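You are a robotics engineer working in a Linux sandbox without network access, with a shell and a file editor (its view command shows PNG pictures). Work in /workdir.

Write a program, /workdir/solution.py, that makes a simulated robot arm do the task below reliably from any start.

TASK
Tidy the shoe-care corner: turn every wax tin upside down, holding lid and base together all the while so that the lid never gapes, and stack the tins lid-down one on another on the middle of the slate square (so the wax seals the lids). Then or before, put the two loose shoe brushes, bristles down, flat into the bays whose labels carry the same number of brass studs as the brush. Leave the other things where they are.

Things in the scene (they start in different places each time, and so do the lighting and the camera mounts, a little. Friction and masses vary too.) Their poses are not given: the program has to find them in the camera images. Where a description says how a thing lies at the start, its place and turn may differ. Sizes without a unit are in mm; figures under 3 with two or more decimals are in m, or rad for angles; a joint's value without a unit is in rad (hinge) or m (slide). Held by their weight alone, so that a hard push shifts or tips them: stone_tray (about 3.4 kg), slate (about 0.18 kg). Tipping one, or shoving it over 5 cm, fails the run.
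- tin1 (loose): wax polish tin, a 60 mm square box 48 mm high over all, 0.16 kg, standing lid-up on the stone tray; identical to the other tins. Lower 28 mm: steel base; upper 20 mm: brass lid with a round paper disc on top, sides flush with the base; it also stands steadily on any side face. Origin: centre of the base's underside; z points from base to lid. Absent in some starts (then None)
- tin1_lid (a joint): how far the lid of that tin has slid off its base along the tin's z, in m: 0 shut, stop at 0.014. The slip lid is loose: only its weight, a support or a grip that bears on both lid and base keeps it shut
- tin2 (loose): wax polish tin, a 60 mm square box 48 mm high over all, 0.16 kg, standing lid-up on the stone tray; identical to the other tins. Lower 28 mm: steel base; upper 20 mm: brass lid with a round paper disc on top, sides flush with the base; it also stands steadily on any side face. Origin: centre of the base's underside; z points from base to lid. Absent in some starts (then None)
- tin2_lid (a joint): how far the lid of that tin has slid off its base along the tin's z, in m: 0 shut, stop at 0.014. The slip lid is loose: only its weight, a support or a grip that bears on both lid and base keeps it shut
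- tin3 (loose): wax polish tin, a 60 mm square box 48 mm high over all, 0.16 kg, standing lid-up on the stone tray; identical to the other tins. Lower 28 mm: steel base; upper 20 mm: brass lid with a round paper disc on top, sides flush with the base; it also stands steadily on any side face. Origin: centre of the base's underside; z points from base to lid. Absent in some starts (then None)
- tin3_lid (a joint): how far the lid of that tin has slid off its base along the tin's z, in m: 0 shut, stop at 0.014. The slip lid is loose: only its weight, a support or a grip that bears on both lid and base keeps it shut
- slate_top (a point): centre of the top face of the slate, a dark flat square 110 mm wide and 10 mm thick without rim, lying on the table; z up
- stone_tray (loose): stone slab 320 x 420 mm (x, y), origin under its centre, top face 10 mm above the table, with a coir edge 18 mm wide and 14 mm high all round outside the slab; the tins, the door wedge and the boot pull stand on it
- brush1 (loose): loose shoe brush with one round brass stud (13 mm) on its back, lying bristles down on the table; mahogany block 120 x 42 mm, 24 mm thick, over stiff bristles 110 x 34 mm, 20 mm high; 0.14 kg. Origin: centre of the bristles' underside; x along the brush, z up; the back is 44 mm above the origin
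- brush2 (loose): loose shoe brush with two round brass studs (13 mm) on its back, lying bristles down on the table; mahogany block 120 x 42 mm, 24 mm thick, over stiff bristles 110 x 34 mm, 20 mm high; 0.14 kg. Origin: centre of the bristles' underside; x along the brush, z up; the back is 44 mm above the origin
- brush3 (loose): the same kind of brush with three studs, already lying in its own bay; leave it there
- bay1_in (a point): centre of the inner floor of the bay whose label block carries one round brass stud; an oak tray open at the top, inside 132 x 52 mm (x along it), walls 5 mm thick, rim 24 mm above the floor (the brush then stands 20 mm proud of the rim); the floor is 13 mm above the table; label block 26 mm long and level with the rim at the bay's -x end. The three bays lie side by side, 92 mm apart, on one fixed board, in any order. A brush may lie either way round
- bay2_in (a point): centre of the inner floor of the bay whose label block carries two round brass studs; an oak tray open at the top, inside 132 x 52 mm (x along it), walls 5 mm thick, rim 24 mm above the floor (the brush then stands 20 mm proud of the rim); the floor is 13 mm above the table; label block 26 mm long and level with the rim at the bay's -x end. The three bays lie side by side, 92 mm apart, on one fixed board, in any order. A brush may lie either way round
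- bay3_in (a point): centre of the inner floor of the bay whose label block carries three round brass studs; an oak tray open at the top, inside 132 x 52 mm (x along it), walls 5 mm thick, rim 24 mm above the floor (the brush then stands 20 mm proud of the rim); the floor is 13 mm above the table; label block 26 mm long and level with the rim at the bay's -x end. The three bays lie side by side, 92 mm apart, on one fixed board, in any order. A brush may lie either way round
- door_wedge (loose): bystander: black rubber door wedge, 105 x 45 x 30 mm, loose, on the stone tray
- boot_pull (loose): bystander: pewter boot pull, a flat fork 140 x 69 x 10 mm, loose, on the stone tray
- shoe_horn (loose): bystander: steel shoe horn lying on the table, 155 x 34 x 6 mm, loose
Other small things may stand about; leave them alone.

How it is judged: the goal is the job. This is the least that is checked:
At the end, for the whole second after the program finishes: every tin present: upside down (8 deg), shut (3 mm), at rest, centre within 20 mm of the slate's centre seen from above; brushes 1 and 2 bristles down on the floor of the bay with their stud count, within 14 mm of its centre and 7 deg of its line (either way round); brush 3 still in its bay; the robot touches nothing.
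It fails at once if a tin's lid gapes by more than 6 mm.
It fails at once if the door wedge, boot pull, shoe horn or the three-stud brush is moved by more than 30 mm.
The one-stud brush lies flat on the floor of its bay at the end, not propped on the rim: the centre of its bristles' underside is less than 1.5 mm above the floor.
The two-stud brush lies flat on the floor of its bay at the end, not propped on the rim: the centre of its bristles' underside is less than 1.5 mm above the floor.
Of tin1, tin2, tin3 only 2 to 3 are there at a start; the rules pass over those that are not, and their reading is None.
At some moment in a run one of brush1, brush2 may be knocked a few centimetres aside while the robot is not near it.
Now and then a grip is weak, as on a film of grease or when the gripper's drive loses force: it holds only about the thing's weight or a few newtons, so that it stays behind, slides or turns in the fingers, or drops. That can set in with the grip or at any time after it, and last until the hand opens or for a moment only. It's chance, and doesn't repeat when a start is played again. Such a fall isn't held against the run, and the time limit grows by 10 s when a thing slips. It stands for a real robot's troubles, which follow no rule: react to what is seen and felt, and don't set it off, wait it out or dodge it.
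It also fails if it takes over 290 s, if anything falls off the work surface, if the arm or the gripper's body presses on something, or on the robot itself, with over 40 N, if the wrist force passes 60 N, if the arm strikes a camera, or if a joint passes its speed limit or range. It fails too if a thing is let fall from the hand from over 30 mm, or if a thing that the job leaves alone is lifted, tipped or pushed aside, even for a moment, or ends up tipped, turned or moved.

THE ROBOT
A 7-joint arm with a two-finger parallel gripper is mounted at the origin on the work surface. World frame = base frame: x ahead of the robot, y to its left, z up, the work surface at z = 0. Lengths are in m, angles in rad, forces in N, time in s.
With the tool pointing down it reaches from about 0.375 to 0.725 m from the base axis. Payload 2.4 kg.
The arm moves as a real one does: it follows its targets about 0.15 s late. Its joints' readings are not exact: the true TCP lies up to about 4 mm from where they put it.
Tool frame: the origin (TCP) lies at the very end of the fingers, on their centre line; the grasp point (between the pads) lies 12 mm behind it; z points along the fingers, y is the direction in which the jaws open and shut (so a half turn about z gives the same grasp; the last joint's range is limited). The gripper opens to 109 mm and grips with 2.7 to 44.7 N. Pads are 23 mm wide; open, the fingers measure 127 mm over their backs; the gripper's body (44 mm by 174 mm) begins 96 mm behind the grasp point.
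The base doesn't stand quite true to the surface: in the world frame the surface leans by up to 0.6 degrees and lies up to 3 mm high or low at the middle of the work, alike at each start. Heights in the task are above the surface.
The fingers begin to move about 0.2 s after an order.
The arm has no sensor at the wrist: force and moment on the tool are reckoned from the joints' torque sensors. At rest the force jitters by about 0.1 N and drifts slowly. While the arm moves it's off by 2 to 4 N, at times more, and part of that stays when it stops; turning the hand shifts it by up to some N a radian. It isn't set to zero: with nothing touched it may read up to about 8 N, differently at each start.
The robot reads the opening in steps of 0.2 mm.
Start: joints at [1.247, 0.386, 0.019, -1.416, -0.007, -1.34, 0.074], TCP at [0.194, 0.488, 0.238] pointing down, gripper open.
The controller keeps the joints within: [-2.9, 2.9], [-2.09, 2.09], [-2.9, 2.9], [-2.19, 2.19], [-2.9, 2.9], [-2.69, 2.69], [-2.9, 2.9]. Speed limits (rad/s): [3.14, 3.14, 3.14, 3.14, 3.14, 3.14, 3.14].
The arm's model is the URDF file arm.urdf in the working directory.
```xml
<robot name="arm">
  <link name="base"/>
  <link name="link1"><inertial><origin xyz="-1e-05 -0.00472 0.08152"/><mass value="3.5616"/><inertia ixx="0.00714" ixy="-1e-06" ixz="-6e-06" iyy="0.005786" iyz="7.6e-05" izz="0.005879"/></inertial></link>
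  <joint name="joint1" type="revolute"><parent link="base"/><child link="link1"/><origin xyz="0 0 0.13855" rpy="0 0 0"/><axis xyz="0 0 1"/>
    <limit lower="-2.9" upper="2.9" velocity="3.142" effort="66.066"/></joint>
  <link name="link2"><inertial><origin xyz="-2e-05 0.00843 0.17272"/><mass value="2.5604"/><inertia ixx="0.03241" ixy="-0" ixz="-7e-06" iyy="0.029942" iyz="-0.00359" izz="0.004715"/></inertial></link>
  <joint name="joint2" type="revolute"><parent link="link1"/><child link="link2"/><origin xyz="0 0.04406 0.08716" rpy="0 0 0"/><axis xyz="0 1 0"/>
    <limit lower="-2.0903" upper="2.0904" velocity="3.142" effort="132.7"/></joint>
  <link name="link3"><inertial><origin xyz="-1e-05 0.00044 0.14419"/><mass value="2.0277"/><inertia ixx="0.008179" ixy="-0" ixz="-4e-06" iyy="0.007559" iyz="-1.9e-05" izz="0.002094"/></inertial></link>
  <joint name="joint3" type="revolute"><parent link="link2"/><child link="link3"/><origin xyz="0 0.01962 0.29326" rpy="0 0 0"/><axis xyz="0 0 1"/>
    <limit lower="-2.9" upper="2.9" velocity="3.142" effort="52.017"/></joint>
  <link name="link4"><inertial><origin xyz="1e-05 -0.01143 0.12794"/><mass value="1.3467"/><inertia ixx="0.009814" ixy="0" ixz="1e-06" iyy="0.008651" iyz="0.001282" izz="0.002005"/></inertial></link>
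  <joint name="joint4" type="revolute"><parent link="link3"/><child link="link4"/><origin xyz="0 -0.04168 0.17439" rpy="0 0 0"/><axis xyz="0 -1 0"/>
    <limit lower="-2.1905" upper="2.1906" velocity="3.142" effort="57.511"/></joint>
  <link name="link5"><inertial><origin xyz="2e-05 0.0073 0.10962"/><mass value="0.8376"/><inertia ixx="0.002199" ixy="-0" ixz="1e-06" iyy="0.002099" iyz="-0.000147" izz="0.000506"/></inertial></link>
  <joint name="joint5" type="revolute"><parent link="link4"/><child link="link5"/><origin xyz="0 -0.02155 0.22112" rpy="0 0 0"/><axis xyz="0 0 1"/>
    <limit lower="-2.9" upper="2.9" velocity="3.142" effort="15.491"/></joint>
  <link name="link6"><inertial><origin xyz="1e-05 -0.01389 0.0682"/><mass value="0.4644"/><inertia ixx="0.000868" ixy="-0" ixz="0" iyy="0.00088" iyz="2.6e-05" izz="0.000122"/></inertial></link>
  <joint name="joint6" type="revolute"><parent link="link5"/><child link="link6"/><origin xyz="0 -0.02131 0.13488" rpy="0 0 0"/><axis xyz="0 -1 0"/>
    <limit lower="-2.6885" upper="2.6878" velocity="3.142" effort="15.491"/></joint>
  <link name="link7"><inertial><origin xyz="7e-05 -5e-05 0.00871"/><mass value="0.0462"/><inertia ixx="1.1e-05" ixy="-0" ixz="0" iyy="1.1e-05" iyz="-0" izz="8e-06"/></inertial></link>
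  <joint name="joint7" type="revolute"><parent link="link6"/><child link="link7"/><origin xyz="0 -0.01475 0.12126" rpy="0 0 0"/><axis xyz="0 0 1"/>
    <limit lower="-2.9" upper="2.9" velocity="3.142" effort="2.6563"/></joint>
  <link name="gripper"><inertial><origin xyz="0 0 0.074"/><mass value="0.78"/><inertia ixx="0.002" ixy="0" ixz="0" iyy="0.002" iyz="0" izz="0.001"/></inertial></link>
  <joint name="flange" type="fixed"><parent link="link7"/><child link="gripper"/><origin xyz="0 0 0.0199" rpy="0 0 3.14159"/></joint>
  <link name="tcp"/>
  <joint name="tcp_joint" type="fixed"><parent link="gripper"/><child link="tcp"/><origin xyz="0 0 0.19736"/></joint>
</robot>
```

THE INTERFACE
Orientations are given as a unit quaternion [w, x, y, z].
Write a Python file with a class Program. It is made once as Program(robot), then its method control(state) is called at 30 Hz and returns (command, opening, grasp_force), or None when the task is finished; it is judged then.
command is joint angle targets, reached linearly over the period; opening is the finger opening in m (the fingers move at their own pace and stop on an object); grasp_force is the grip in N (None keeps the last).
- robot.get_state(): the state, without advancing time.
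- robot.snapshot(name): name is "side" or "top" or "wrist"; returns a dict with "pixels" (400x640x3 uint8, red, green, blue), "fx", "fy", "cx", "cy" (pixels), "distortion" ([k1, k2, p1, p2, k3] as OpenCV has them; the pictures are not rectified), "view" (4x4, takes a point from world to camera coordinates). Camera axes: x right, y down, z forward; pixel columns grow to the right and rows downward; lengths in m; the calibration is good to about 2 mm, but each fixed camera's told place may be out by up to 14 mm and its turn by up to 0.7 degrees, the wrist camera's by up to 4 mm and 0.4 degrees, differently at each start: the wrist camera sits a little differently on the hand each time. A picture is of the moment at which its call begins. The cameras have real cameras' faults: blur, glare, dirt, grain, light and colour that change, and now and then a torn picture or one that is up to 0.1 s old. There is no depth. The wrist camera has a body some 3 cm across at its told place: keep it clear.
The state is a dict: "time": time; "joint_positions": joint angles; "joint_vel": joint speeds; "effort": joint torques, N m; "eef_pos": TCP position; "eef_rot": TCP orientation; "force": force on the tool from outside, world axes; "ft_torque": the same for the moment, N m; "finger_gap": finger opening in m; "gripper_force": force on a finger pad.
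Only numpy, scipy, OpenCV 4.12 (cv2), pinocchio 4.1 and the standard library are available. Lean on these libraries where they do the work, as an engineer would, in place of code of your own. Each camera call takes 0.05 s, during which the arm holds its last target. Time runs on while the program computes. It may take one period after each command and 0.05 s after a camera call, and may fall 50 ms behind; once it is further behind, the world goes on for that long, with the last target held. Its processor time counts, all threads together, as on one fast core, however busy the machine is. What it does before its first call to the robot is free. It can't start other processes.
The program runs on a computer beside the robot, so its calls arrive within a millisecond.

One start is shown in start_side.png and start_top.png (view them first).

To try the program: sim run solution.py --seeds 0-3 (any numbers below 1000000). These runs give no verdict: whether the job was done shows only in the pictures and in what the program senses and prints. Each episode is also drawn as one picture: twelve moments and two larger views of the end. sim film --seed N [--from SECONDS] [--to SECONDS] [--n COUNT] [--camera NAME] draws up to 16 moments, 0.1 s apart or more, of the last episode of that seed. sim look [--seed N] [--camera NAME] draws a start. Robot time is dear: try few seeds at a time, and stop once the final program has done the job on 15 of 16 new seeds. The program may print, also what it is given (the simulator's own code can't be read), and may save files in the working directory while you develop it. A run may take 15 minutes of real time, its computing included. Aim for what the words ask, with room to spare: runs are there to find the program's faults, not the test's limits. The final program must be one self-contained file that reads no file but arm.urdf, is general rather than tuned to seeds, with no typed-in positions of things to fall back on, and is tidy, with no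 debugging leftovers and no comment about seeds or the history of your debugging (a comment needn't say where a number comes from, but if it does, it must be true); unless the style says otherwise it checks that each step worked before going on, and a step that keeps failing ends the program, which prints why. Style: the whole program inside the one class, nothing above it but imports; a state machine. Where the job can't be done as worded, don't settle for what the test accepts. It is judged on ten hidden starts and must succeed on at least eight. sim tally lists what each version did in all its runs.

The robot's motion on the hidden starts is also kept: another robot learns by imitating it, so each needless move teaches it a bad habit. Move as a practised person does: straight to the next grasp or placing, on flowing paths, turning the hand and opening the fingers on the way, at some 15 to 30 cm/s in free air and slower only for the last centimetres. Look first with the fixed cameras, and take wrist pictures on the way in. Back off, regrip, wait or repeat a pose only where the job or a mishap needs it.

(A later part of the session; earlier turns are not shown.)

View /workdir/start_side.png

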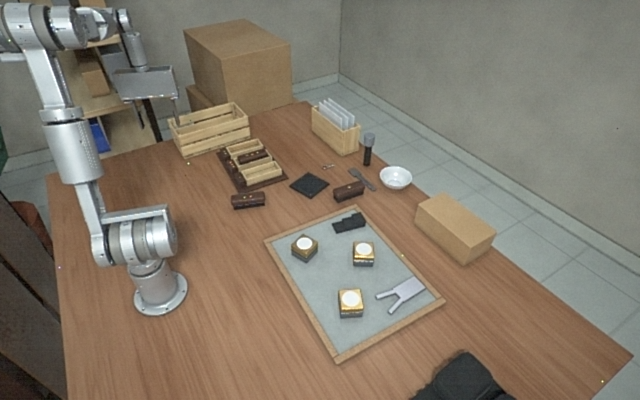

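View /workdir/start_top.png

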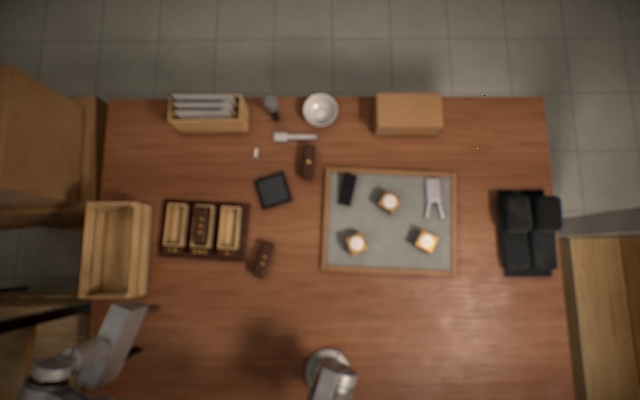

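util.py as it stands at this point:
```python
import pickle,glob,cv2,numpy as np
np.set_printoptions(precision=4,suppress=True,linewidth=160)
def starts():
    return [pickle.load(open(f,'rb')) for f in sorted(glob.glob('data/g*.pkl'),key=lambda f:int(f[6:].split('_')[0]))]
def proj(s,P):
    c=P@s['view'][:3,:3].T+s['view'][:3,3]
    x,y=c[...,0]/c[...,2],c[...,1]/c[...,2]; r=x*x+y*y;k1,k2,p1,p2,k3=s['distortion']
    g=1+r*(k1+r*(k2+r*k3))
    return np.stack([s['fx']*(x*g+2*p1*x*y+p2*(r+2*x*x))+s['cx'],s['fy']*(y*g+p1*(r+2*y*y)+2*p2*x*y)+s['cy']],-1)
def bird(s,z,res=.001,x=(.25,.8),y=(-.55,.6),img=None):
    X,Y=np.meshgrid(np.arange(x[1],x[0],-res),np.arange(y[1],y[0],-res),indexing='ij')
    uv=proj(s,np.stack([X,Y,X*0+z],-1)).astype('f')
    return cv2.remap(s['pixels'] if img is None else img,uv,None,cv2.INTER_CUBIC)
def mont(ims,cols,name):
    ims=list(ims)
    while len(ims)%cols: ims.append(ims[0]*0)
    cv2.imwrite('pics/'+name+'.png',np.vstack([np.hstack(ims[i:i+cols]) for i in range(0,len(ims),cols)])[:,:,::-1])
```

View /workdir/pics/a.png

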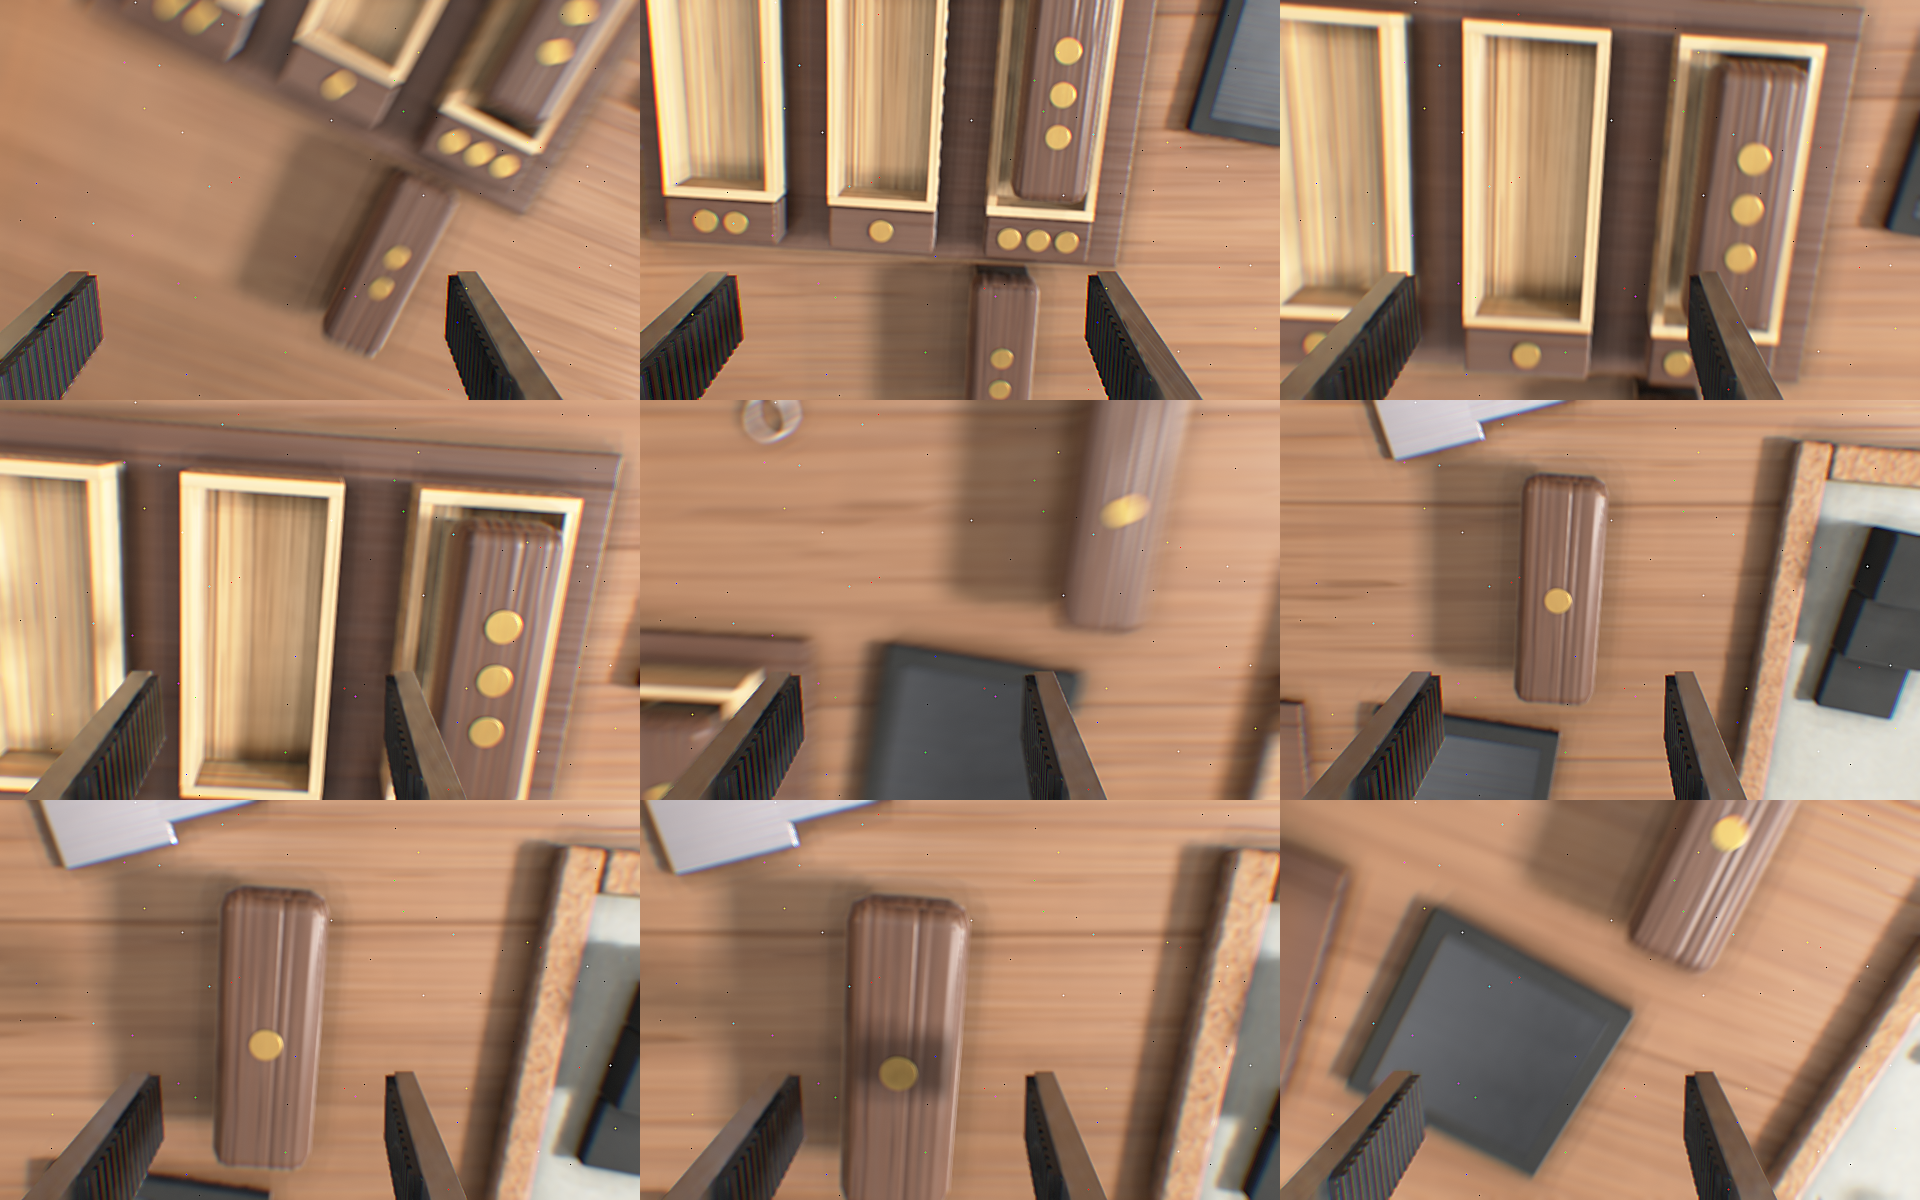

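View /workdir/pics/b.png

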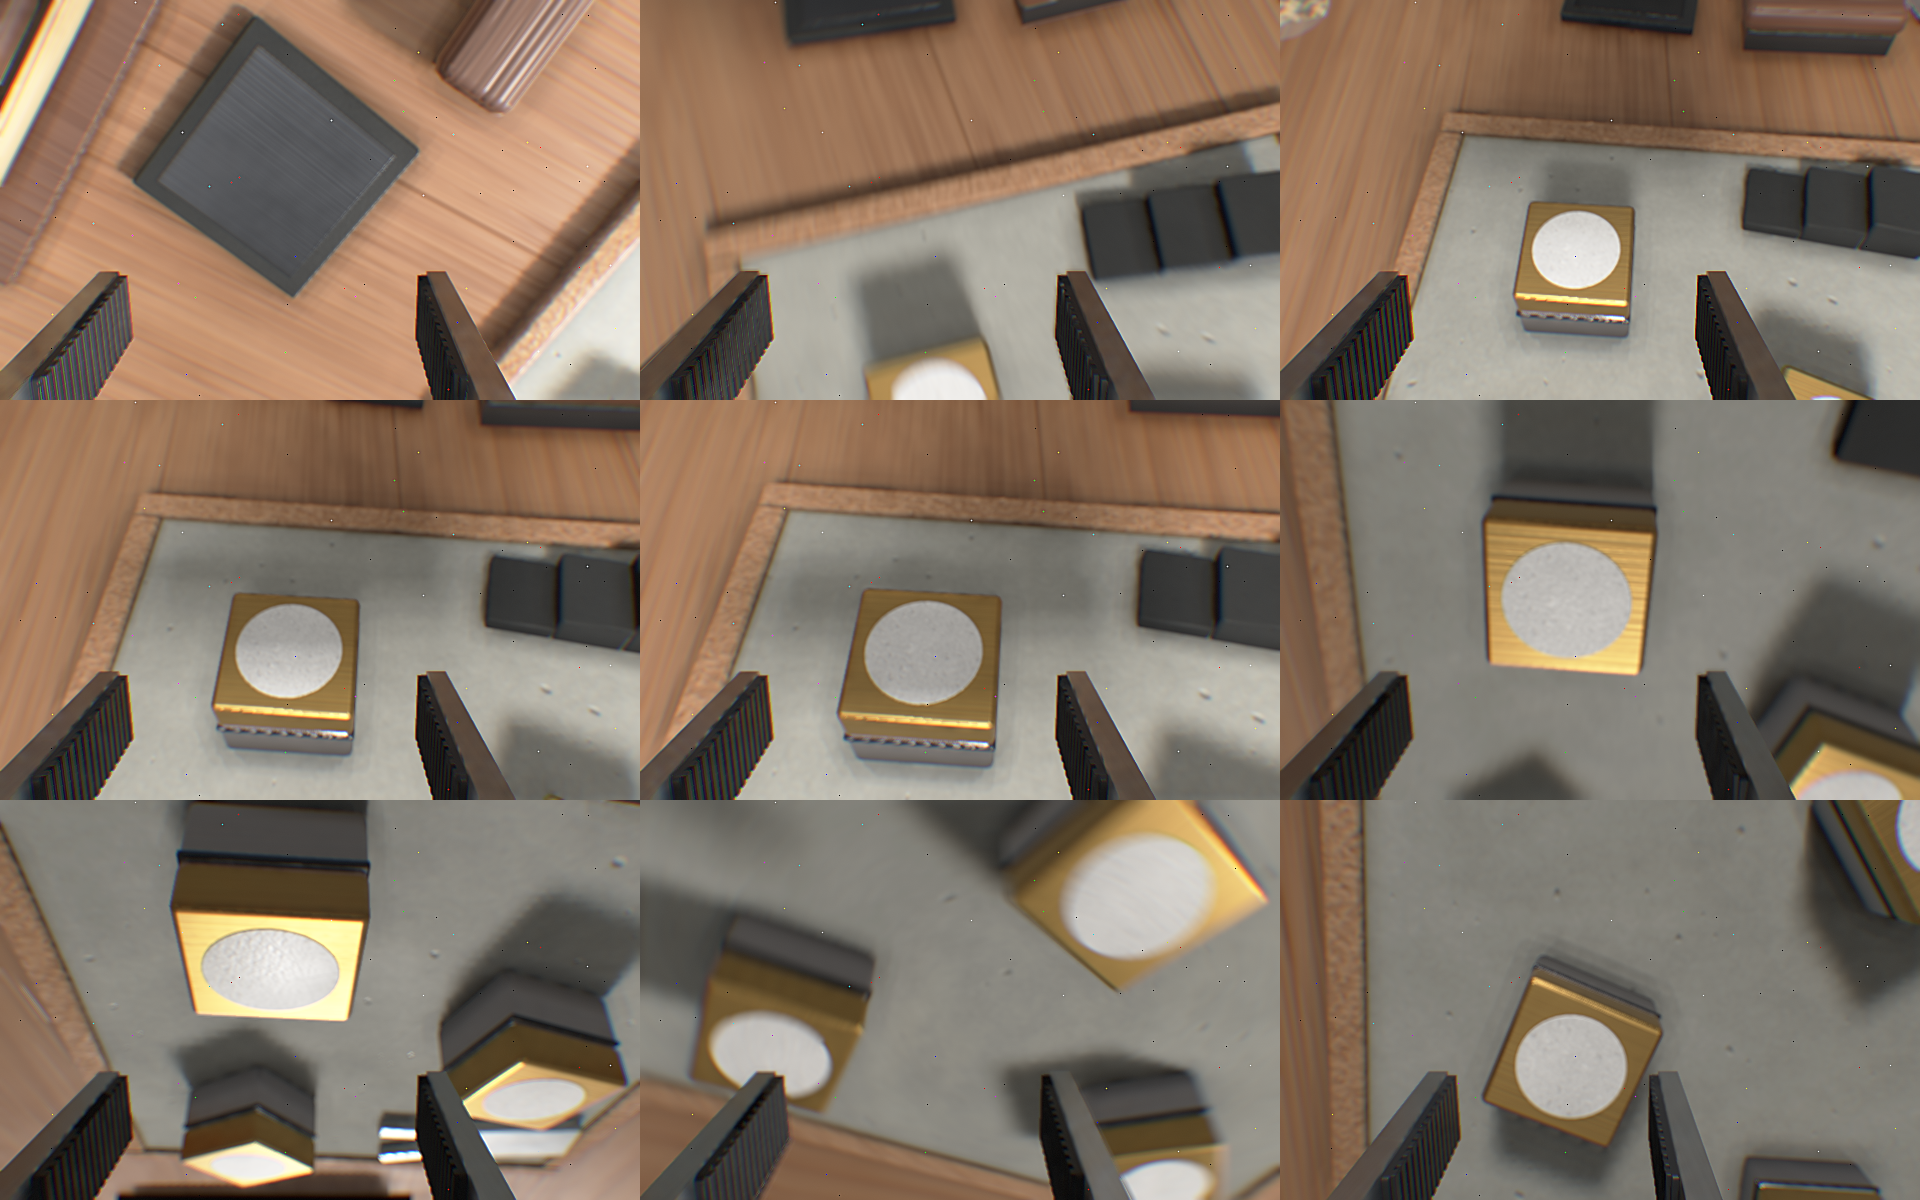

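```bash
cd /workdir; python3 -c "
from util import *
L,P=pickle.load(open('fly.pkl','rb'))
a=[bird(P[1],.037,.0005,(.33,.63),(.22,.54)),bird(P[3],.037,.0005,(.33,.63),(.22,.54)),bird(P[13],.058,.0005,(.35,.65),(-.32,0.0)),bird(P[15],.058,.0005,(.35,.65),(-.32,0.0)),bird(P[5],.044,.0005,(.5,.8),(-.08,.24)),bird(P[9],.01,.0005,(.4,.7),(-.02,.3))]
a=[x[:600,:640].copy() for x in a]
for x in a: x[::100]=255;x[:,::100]=255
mont(a,3,'a')
S=starts()
from scipy.spatial.transform import Rotation as R
ims=[]
for s in S[:4]+[S[8],S[10]]:
  T=np.eye(4);T[:3,:3]=R.from_quat(s['state']['eef_rot'],scalar_first=True).as_matrix();T[:3,3]=s['state']['eef_pos']
  w=s['wrist'][0]; im=cv2.resize(w['pixels'],None,fx=4,fy=4,interpolation=cv2.INTER_CUBIC)
  for sg in(-1,1):
    pts=np.array([[.0115,sg*.0544,-.04],[.0115,sg*.0544,0],[-.0115,sg*.0544,0],[-.0115,sg*.0544,-.04],[-.0115,sg*.0544,0],[.0115,sg*.0544,0],[.0115,sg*.0634,0],[.0115,sg*.0634,-.04]])
    uv=proj(w,pts@T[:3,:3].T+T[:3,3]); cv2.polylines(im,[((uv+.5)*4).astype(int)],False,(0,255,0))
  ims.append(np.hstack([im[1040:,:480],im[1040:,1700:2180]]))
mont(ims,2,'b')
"
```

View /workdir/pics/a.png

View /workdir/pics/b.png

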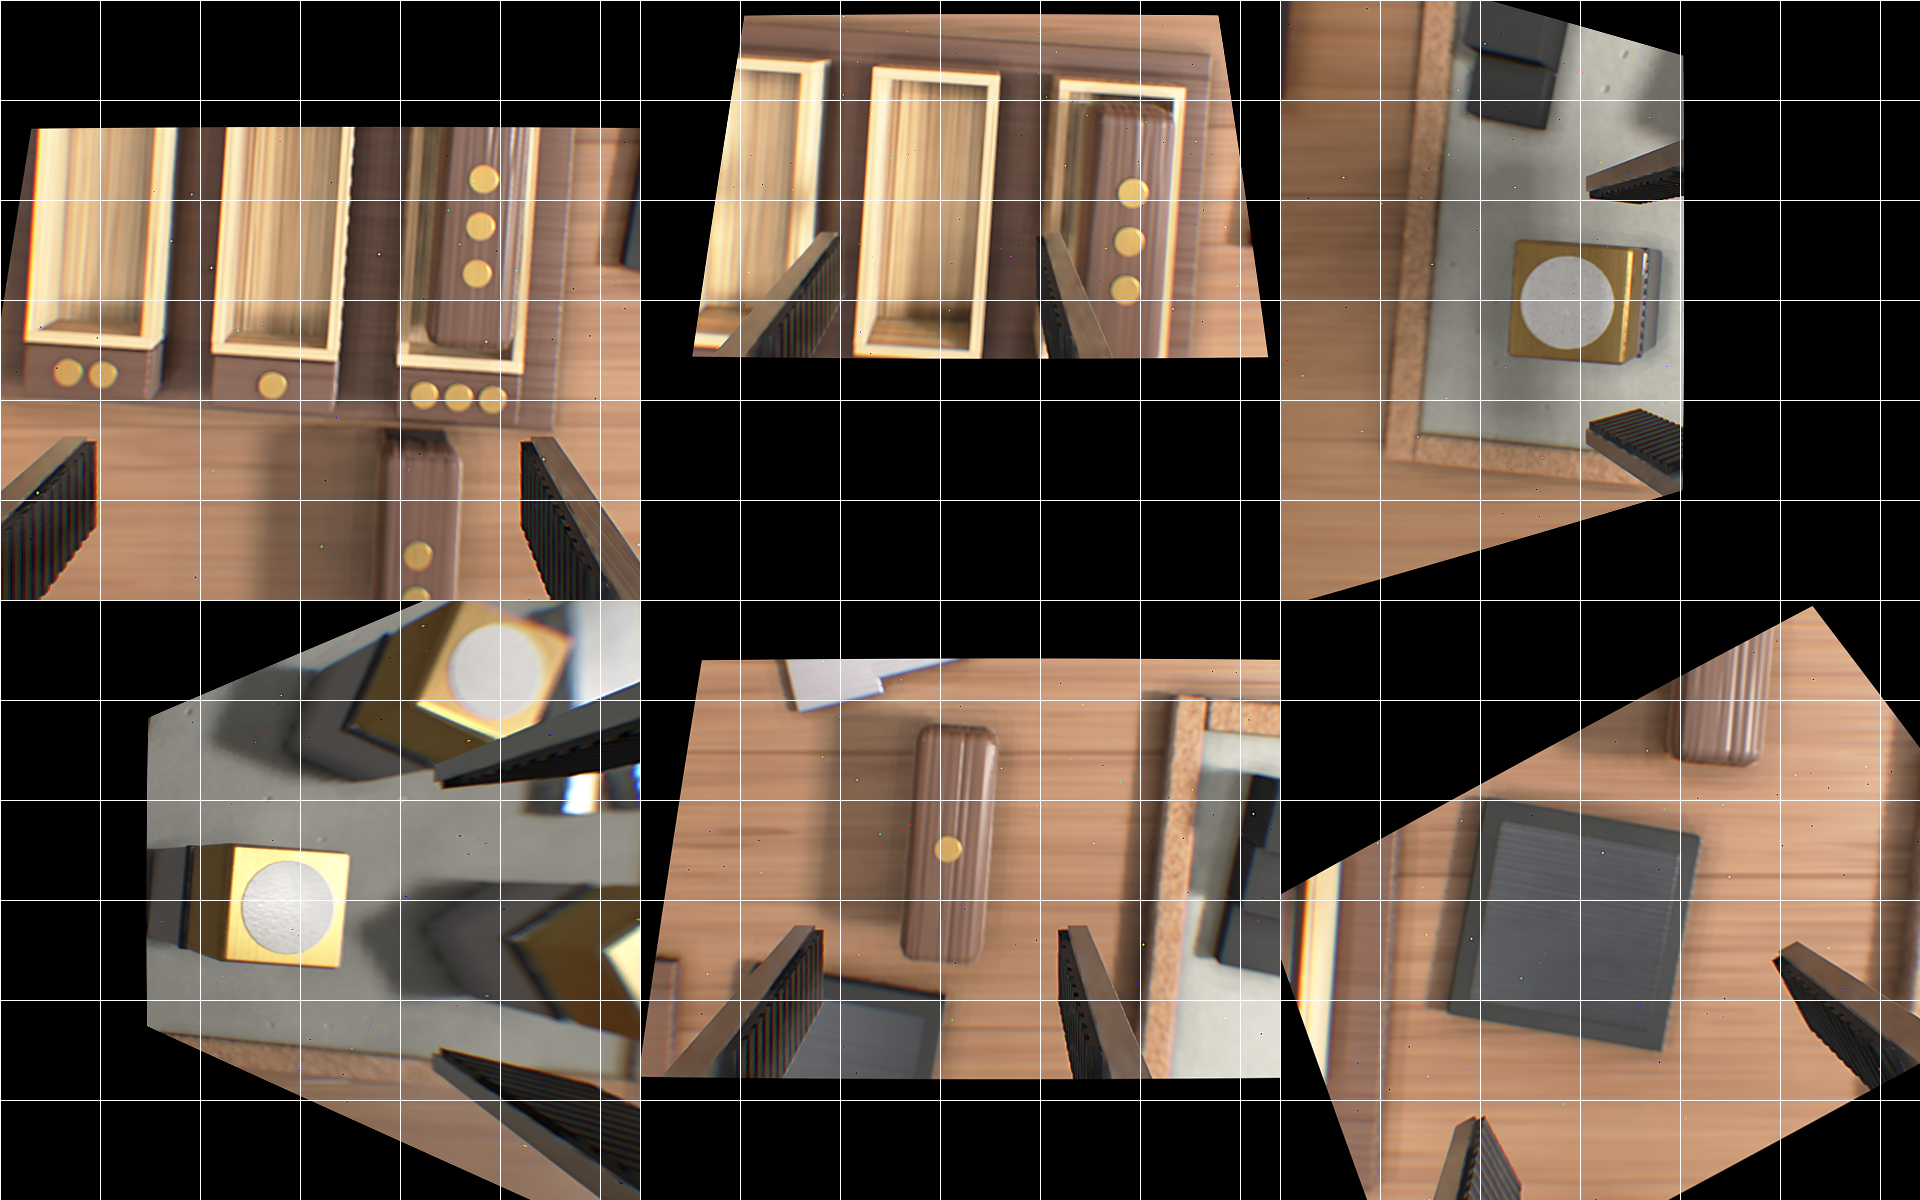

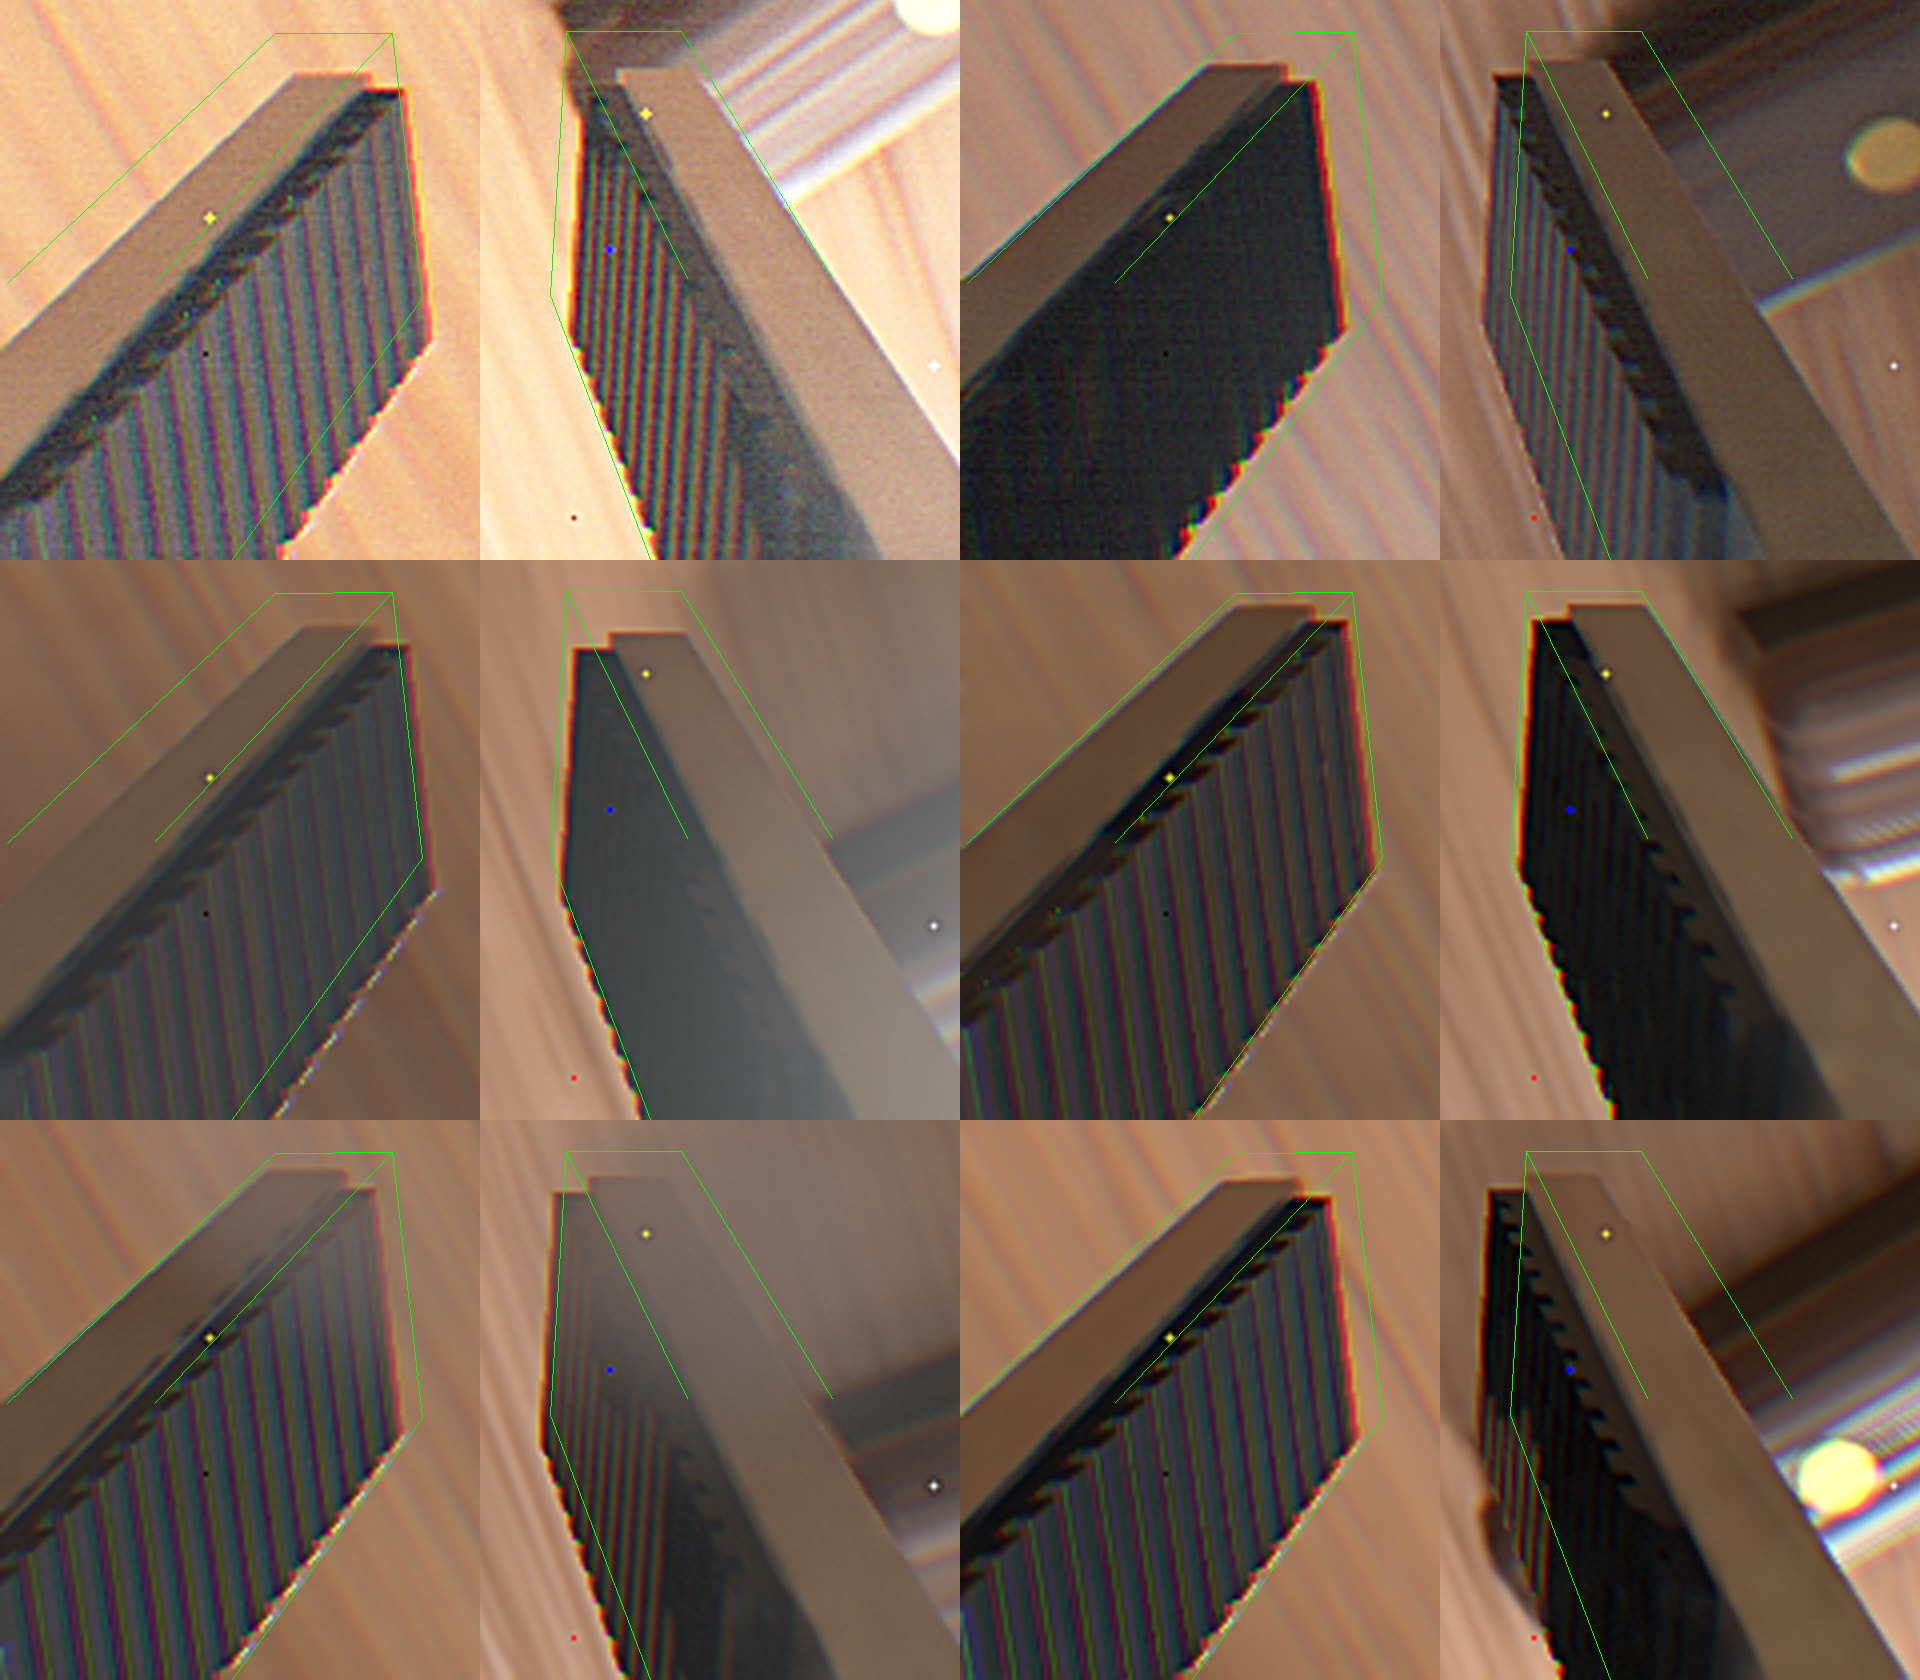

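```bash
cd /workdir; python3 -c "
from util import *
L,P=pickle.load(open('fly.pkl','rb'))
for i,(st,p,q) in enumerate(L):
  if 24.4<st['time']<25.3 or 15.7<st['time']<16.4: print('%.3f'%st['time'],((q-L[i-1][2])*30).round(2),st['joint_vel'].round(2),st['force'].round(1))
print(np.abs([l[0]['joint_vel'] for l in L]).max(0))
print(np.min([l[2] for l in L],0),np.max([l[2] for l in L],0))
"
```

```text
15.733 [-0.96  0.67 -0.    0.78  0.37 -1.22 -1.66] [-1.18  0.38 -0.    0.38  0.84 -0.83 -2.3 ] [ 3.1 -0.   0.8]
15.767 [-0.88  0.7  -0.    0.85  0.28 -1.25 -1.5 ] [-1.15  0.45 -0.    0.46  0.75 -0.89 -2.27] [2.8 0.7 0.3]
15.800 [-0.81  0.73 -0.    0.9   0.21 -1.26 -1.35] [-1.1   0.51 -0.    0.55  0.65 -0.89 -2.14] [ 1.9 -0.1  1.9]
15.833 [-0.74  0.75 -0.    0.95  0.15 -1.27 -1.21] [-1.06  0.56  0.    0.63  0.57 -1.1  -2.01] [ 2.  -0.7  1.4]
15.867 [-0.67  0.76 -0.    0.98  0.1  -1.26 -1.08] [-1.01  0.61  0.    0.7   0.46 -1.13 -1.76] [ 1.  -0.   0.3]
15.900 [-0.6   0.76 -0.    1.01  0.06 -1.24 -0.95] [-0.96  0.65  0.    0.77  0.38 -1.17 -1.63] [ 0.3 -0.   1. ]
15.933 [-0.54  0.75 -0.    1.03  0.04 -1.22 -0.84] [-0.91  0.68  0.    0.83  0.3  -1.2  -1.51] [ 1.4 -0.1  1.9]
15.967 [-0.48  0.74 -0.    1.03  0.01 -1.19 -0.74] [-0.86  0.71  0.    0.88  0.24 -1.22 -1.39] [ 1.9 -0.2  1.8]
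16.050 [-0.43  0.72 -0.    1.03 -0.   -1.15 -0.65] [-0.58  0.58 -0.07  0.71  0.03 -0.88 -0.81] [ 2.2 -1.6 -0.2]
16.083 [-0.38  0.7  -0.    1.01 -0.01 -1.1  -0.57] [-0.44  0.49 -0.01  0.65  0.11 -0.9  -0.65] [-0.1 -2.1 -2.1]
16.117 [-0.34  0.67 -0.    0.99 -0.02 -1.05 -0.49] [-0.41  0.52  0.08  0.73  0.06 -0.9  -0.62] [-0.1 -0.1  0.6]
16.150 [-0.3   0.64 -0.    0.96 -0.02 -1.   -0.42] [-0.4   0.57  0.15  0.8   0.04 -0.94 -0.68] [-0.1 -0.4  0.6]
16.183 [-0.26  0.61 -0.    0.92 -0.02 -0.93 -0.36] [-0.3   0.61 -0.01  0.86 -0.04 -0.97 -0.67] [ 1.1 -0.1  1. ]
16.217 [-0.22  0.57 -0.    0.87 -0.02 -0.87 -0.31] [-0.3   0.63  0.    0.9   0.04 -1.   -0.55] [0.5 0.6 1.5]
16.250 [-0.19  0.52 -0.    0.82 -0.01 -0.8  -0.26] [-0.34  0.64  0.01  0.92  0.03 -0.99 -0.55] [1.  1.3 1.8]
16.283 [-0.17  0.48 -0.    0.75 -0.01 -0.73 -0.22] [-0.33  0.63 -0.    0.91 -0.03 -0.96 -0.45] [ 0.8 -0.3  1.6]
16.317 [-0.14  0.43 -0.    0.69 -0.01 -0.66 -0.18] [-0.32  0.61 -0.    0.9  -0.01 -0.93 -0.43] [1.7 0.5 1.4]
16.350 [-0.12  0.39 -0.    0.62 -0.   -0.58 -0.15] [-0.32  0.58  0.    0.86  0.03 -0.89 -0.36] [ 0.9 -0.4  0.8]
16.383 [-0.1   0.34 -0.    0.54 -0.   -0.51 -0.12] [-0.28  0.55 -0.03  0.83 -0.03 -0.82 -0.31] [ 1.2 -0.5  1.1]
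24.433 [-0.5   0.27 -0.    0.85  0.73 -0.52  1.06] [-0.48  0.35 -0.    1.    0.72 -0.69  0.72] [ 1.   0.5 -0.4]
24.467 [-0.5   0.24 -0.    0.79  0.72 -0.46  1.13] [-0.49  0.34 -0.    0.98  0.72 -0.67  0.79] [ 1.5 -0.3 -0.6]
24.500 [-0.49  0.21 -0.    0.72  0.71 -0.39  1.2 ] [-0.49  0.32 -0.    0.95  0.72 -0.63  0.86] [ 1.8 -0.3 -0.5]
24.533 [-0.49  0.18 -0.    0.65  0.7  -0.32  1.26] [-0.5   0.31  0.    0.91  0.72 -0.59  0.93] [ 1.7 -0.6 -0.5]
24.567 [-0.48  0.14 -0.    0.57  0.69 -0.24  1.31] [-0.5   0.28 -0.    0.87  0.72 -0.55  1.  ] [ 1.4  0.1 -0.3]
24.600 [-0.46  0.1  -0.    0.48  0.67 -0.16  1.36] [-0.5   0.26 -0.    0.81  0.72 -0.49  1.07] [ 1.9 -0.5  0.2]
24.633 [-0.45  0.07 -0.    0.39  0.65 -0.08  1.41] [-0.49  0.23 -0.    0.75  0.71 -0.43  1.13] [ 1.5 -0.5 -0.6]
24.667 [-0.43  0.03 -0.    0.31  0.63  0.01  1.45] [-0.49  0.2   0.    0.69  0.7  -0.36  1.19] [ 1.6 -0.3 -0.5]
24.750 [-0.41 -0.01 -0.    0.22  0.6   0.09  1.48] [-0.47  0.11  0.    0.43  0.5  -0.18  0.81] [ 1.7 -0.  -0.4]
24.783 [-0.39 -0.05 -0.    0.14  0.57  0.17  1.51] [-0.37  0.08 -0.05  0.34  0.34 -0.15  0.86] [ 0.8 -2.5 -1.3]
24.817 [-0.37 -0.08 -0.    0.06  0.53  0.24  1.53] [-0.33  0.05  0.05  0.3   0.52 -0.09  1.06] [ 0.2 -2.7 -0.5]
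24.850 [-0.34 -0.11 -0.   -0.01  0.5   0.31  1.54] [-0.29  0.03 -0.    0.26  0.48 -0.01  1.16] [ 1.2  0.2 -1.5]
24.883 [-0.32 -0.14 -0.   -0.08  0.45  0.37  1.55] [-0.3   0.    0.    0.22  0.54  0.01  1.25] [ 1.  -1.1 -0.9]
24.917 [-0.29 -0.16 -0.   -0.14  0.41  0.42  1.56] [-0.29 -0.01 -0.    0.17  0.5   0.1   1.33] [ 0.3 -0.3  0. ]
24.950 [-0.26 -0.18 -0.   -0.18  0.37  0.46  1.57] [-0.32 -0.    0.01  0.11  0.56  0.19  1.39] [ 1.4 -0.5  0.4]
24.983 [-0.23 -0.19 -0.   -0.22  0.32  0.5   1.57] [-0.34 -0.03 -0.    0.03  0.46  0.24  1.45] [ 1.4  0.9 -1.4]
25.017 [-0.21 -0.2  -0.   -0.25  0.28  0.52  1.57] [-0.35 -0.08  0.   -0.    0.47  0.28  1.48] [ 0.5  0.4 -0.5]
25.050 [-0.18 -0.21 -0.   -0.27  0.23  0.54  1.56] [-0.34 -0.12 -0.   -0.02  0.41  0.38  1.52] [1.7 1.  0.1]
25.083 [-0.15 -0.21 -0.   -0.29  0.19  0.55  1.55] [-0.34 -0.15 -0.   -0.09  0.39  0.39  1.53] [ 1.2 -0.   0. ]
25.117 [-0.12 -0.2  -0.   -0.29  0.15  0.55  1.54] [-0.31 -0.17 -0.01 -0.15  0.27  0.44  1.56] [ 0.8  0.2 -0.2]
25.150 [-0.1  -0.2  -0.   -0.29  0.11  0.54  1.53] [-0.23 -0.18  0.   -0.19  0.26  0.47  1.65] [ 0.3 -1.9  0.4]
25.183 [-0.08 -0.19 -0.   -0.28  0.07  0.53  1.51] [-0.2  -0.19  0.01 -0.23  0.4   0.49  1.48] [ 1.  -1.5  0.2]
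25.217 [-0.06 -0.18 -0.   -0.27  0.03  0.51  1.49] [-0.16 -0.19 -0.   -0.25  0.19  0.51  1.52] [ 1.1 -0.8 -0.3]
25.250 [-0.04 -0.17 -0.   -0.26 -0.    0.49  1.47] [-0.15 -0.2  -0.   -0.26  0.18  0.52  1.55] [ 1.  -0.3 -0.5]
25.283 [-0.02 -0.15 -0.   -0.24 -0.03  0.46  1.44] [-0.13 -0.19 -0.   -0.27  0.15  0.52  1.58] [ 0.9 -0.9 -0.4]
[1.214  0.7085 0.152  1.0242 1.6285 1.2153 2.7229]
[-0.7235  0.3428  0.     -1.8745 -0.8366 -1.8286 -2.4099] [ 1.2479  0.9141  0.0213 -0.9597  0.6399 -0.8803  1.2324]
```

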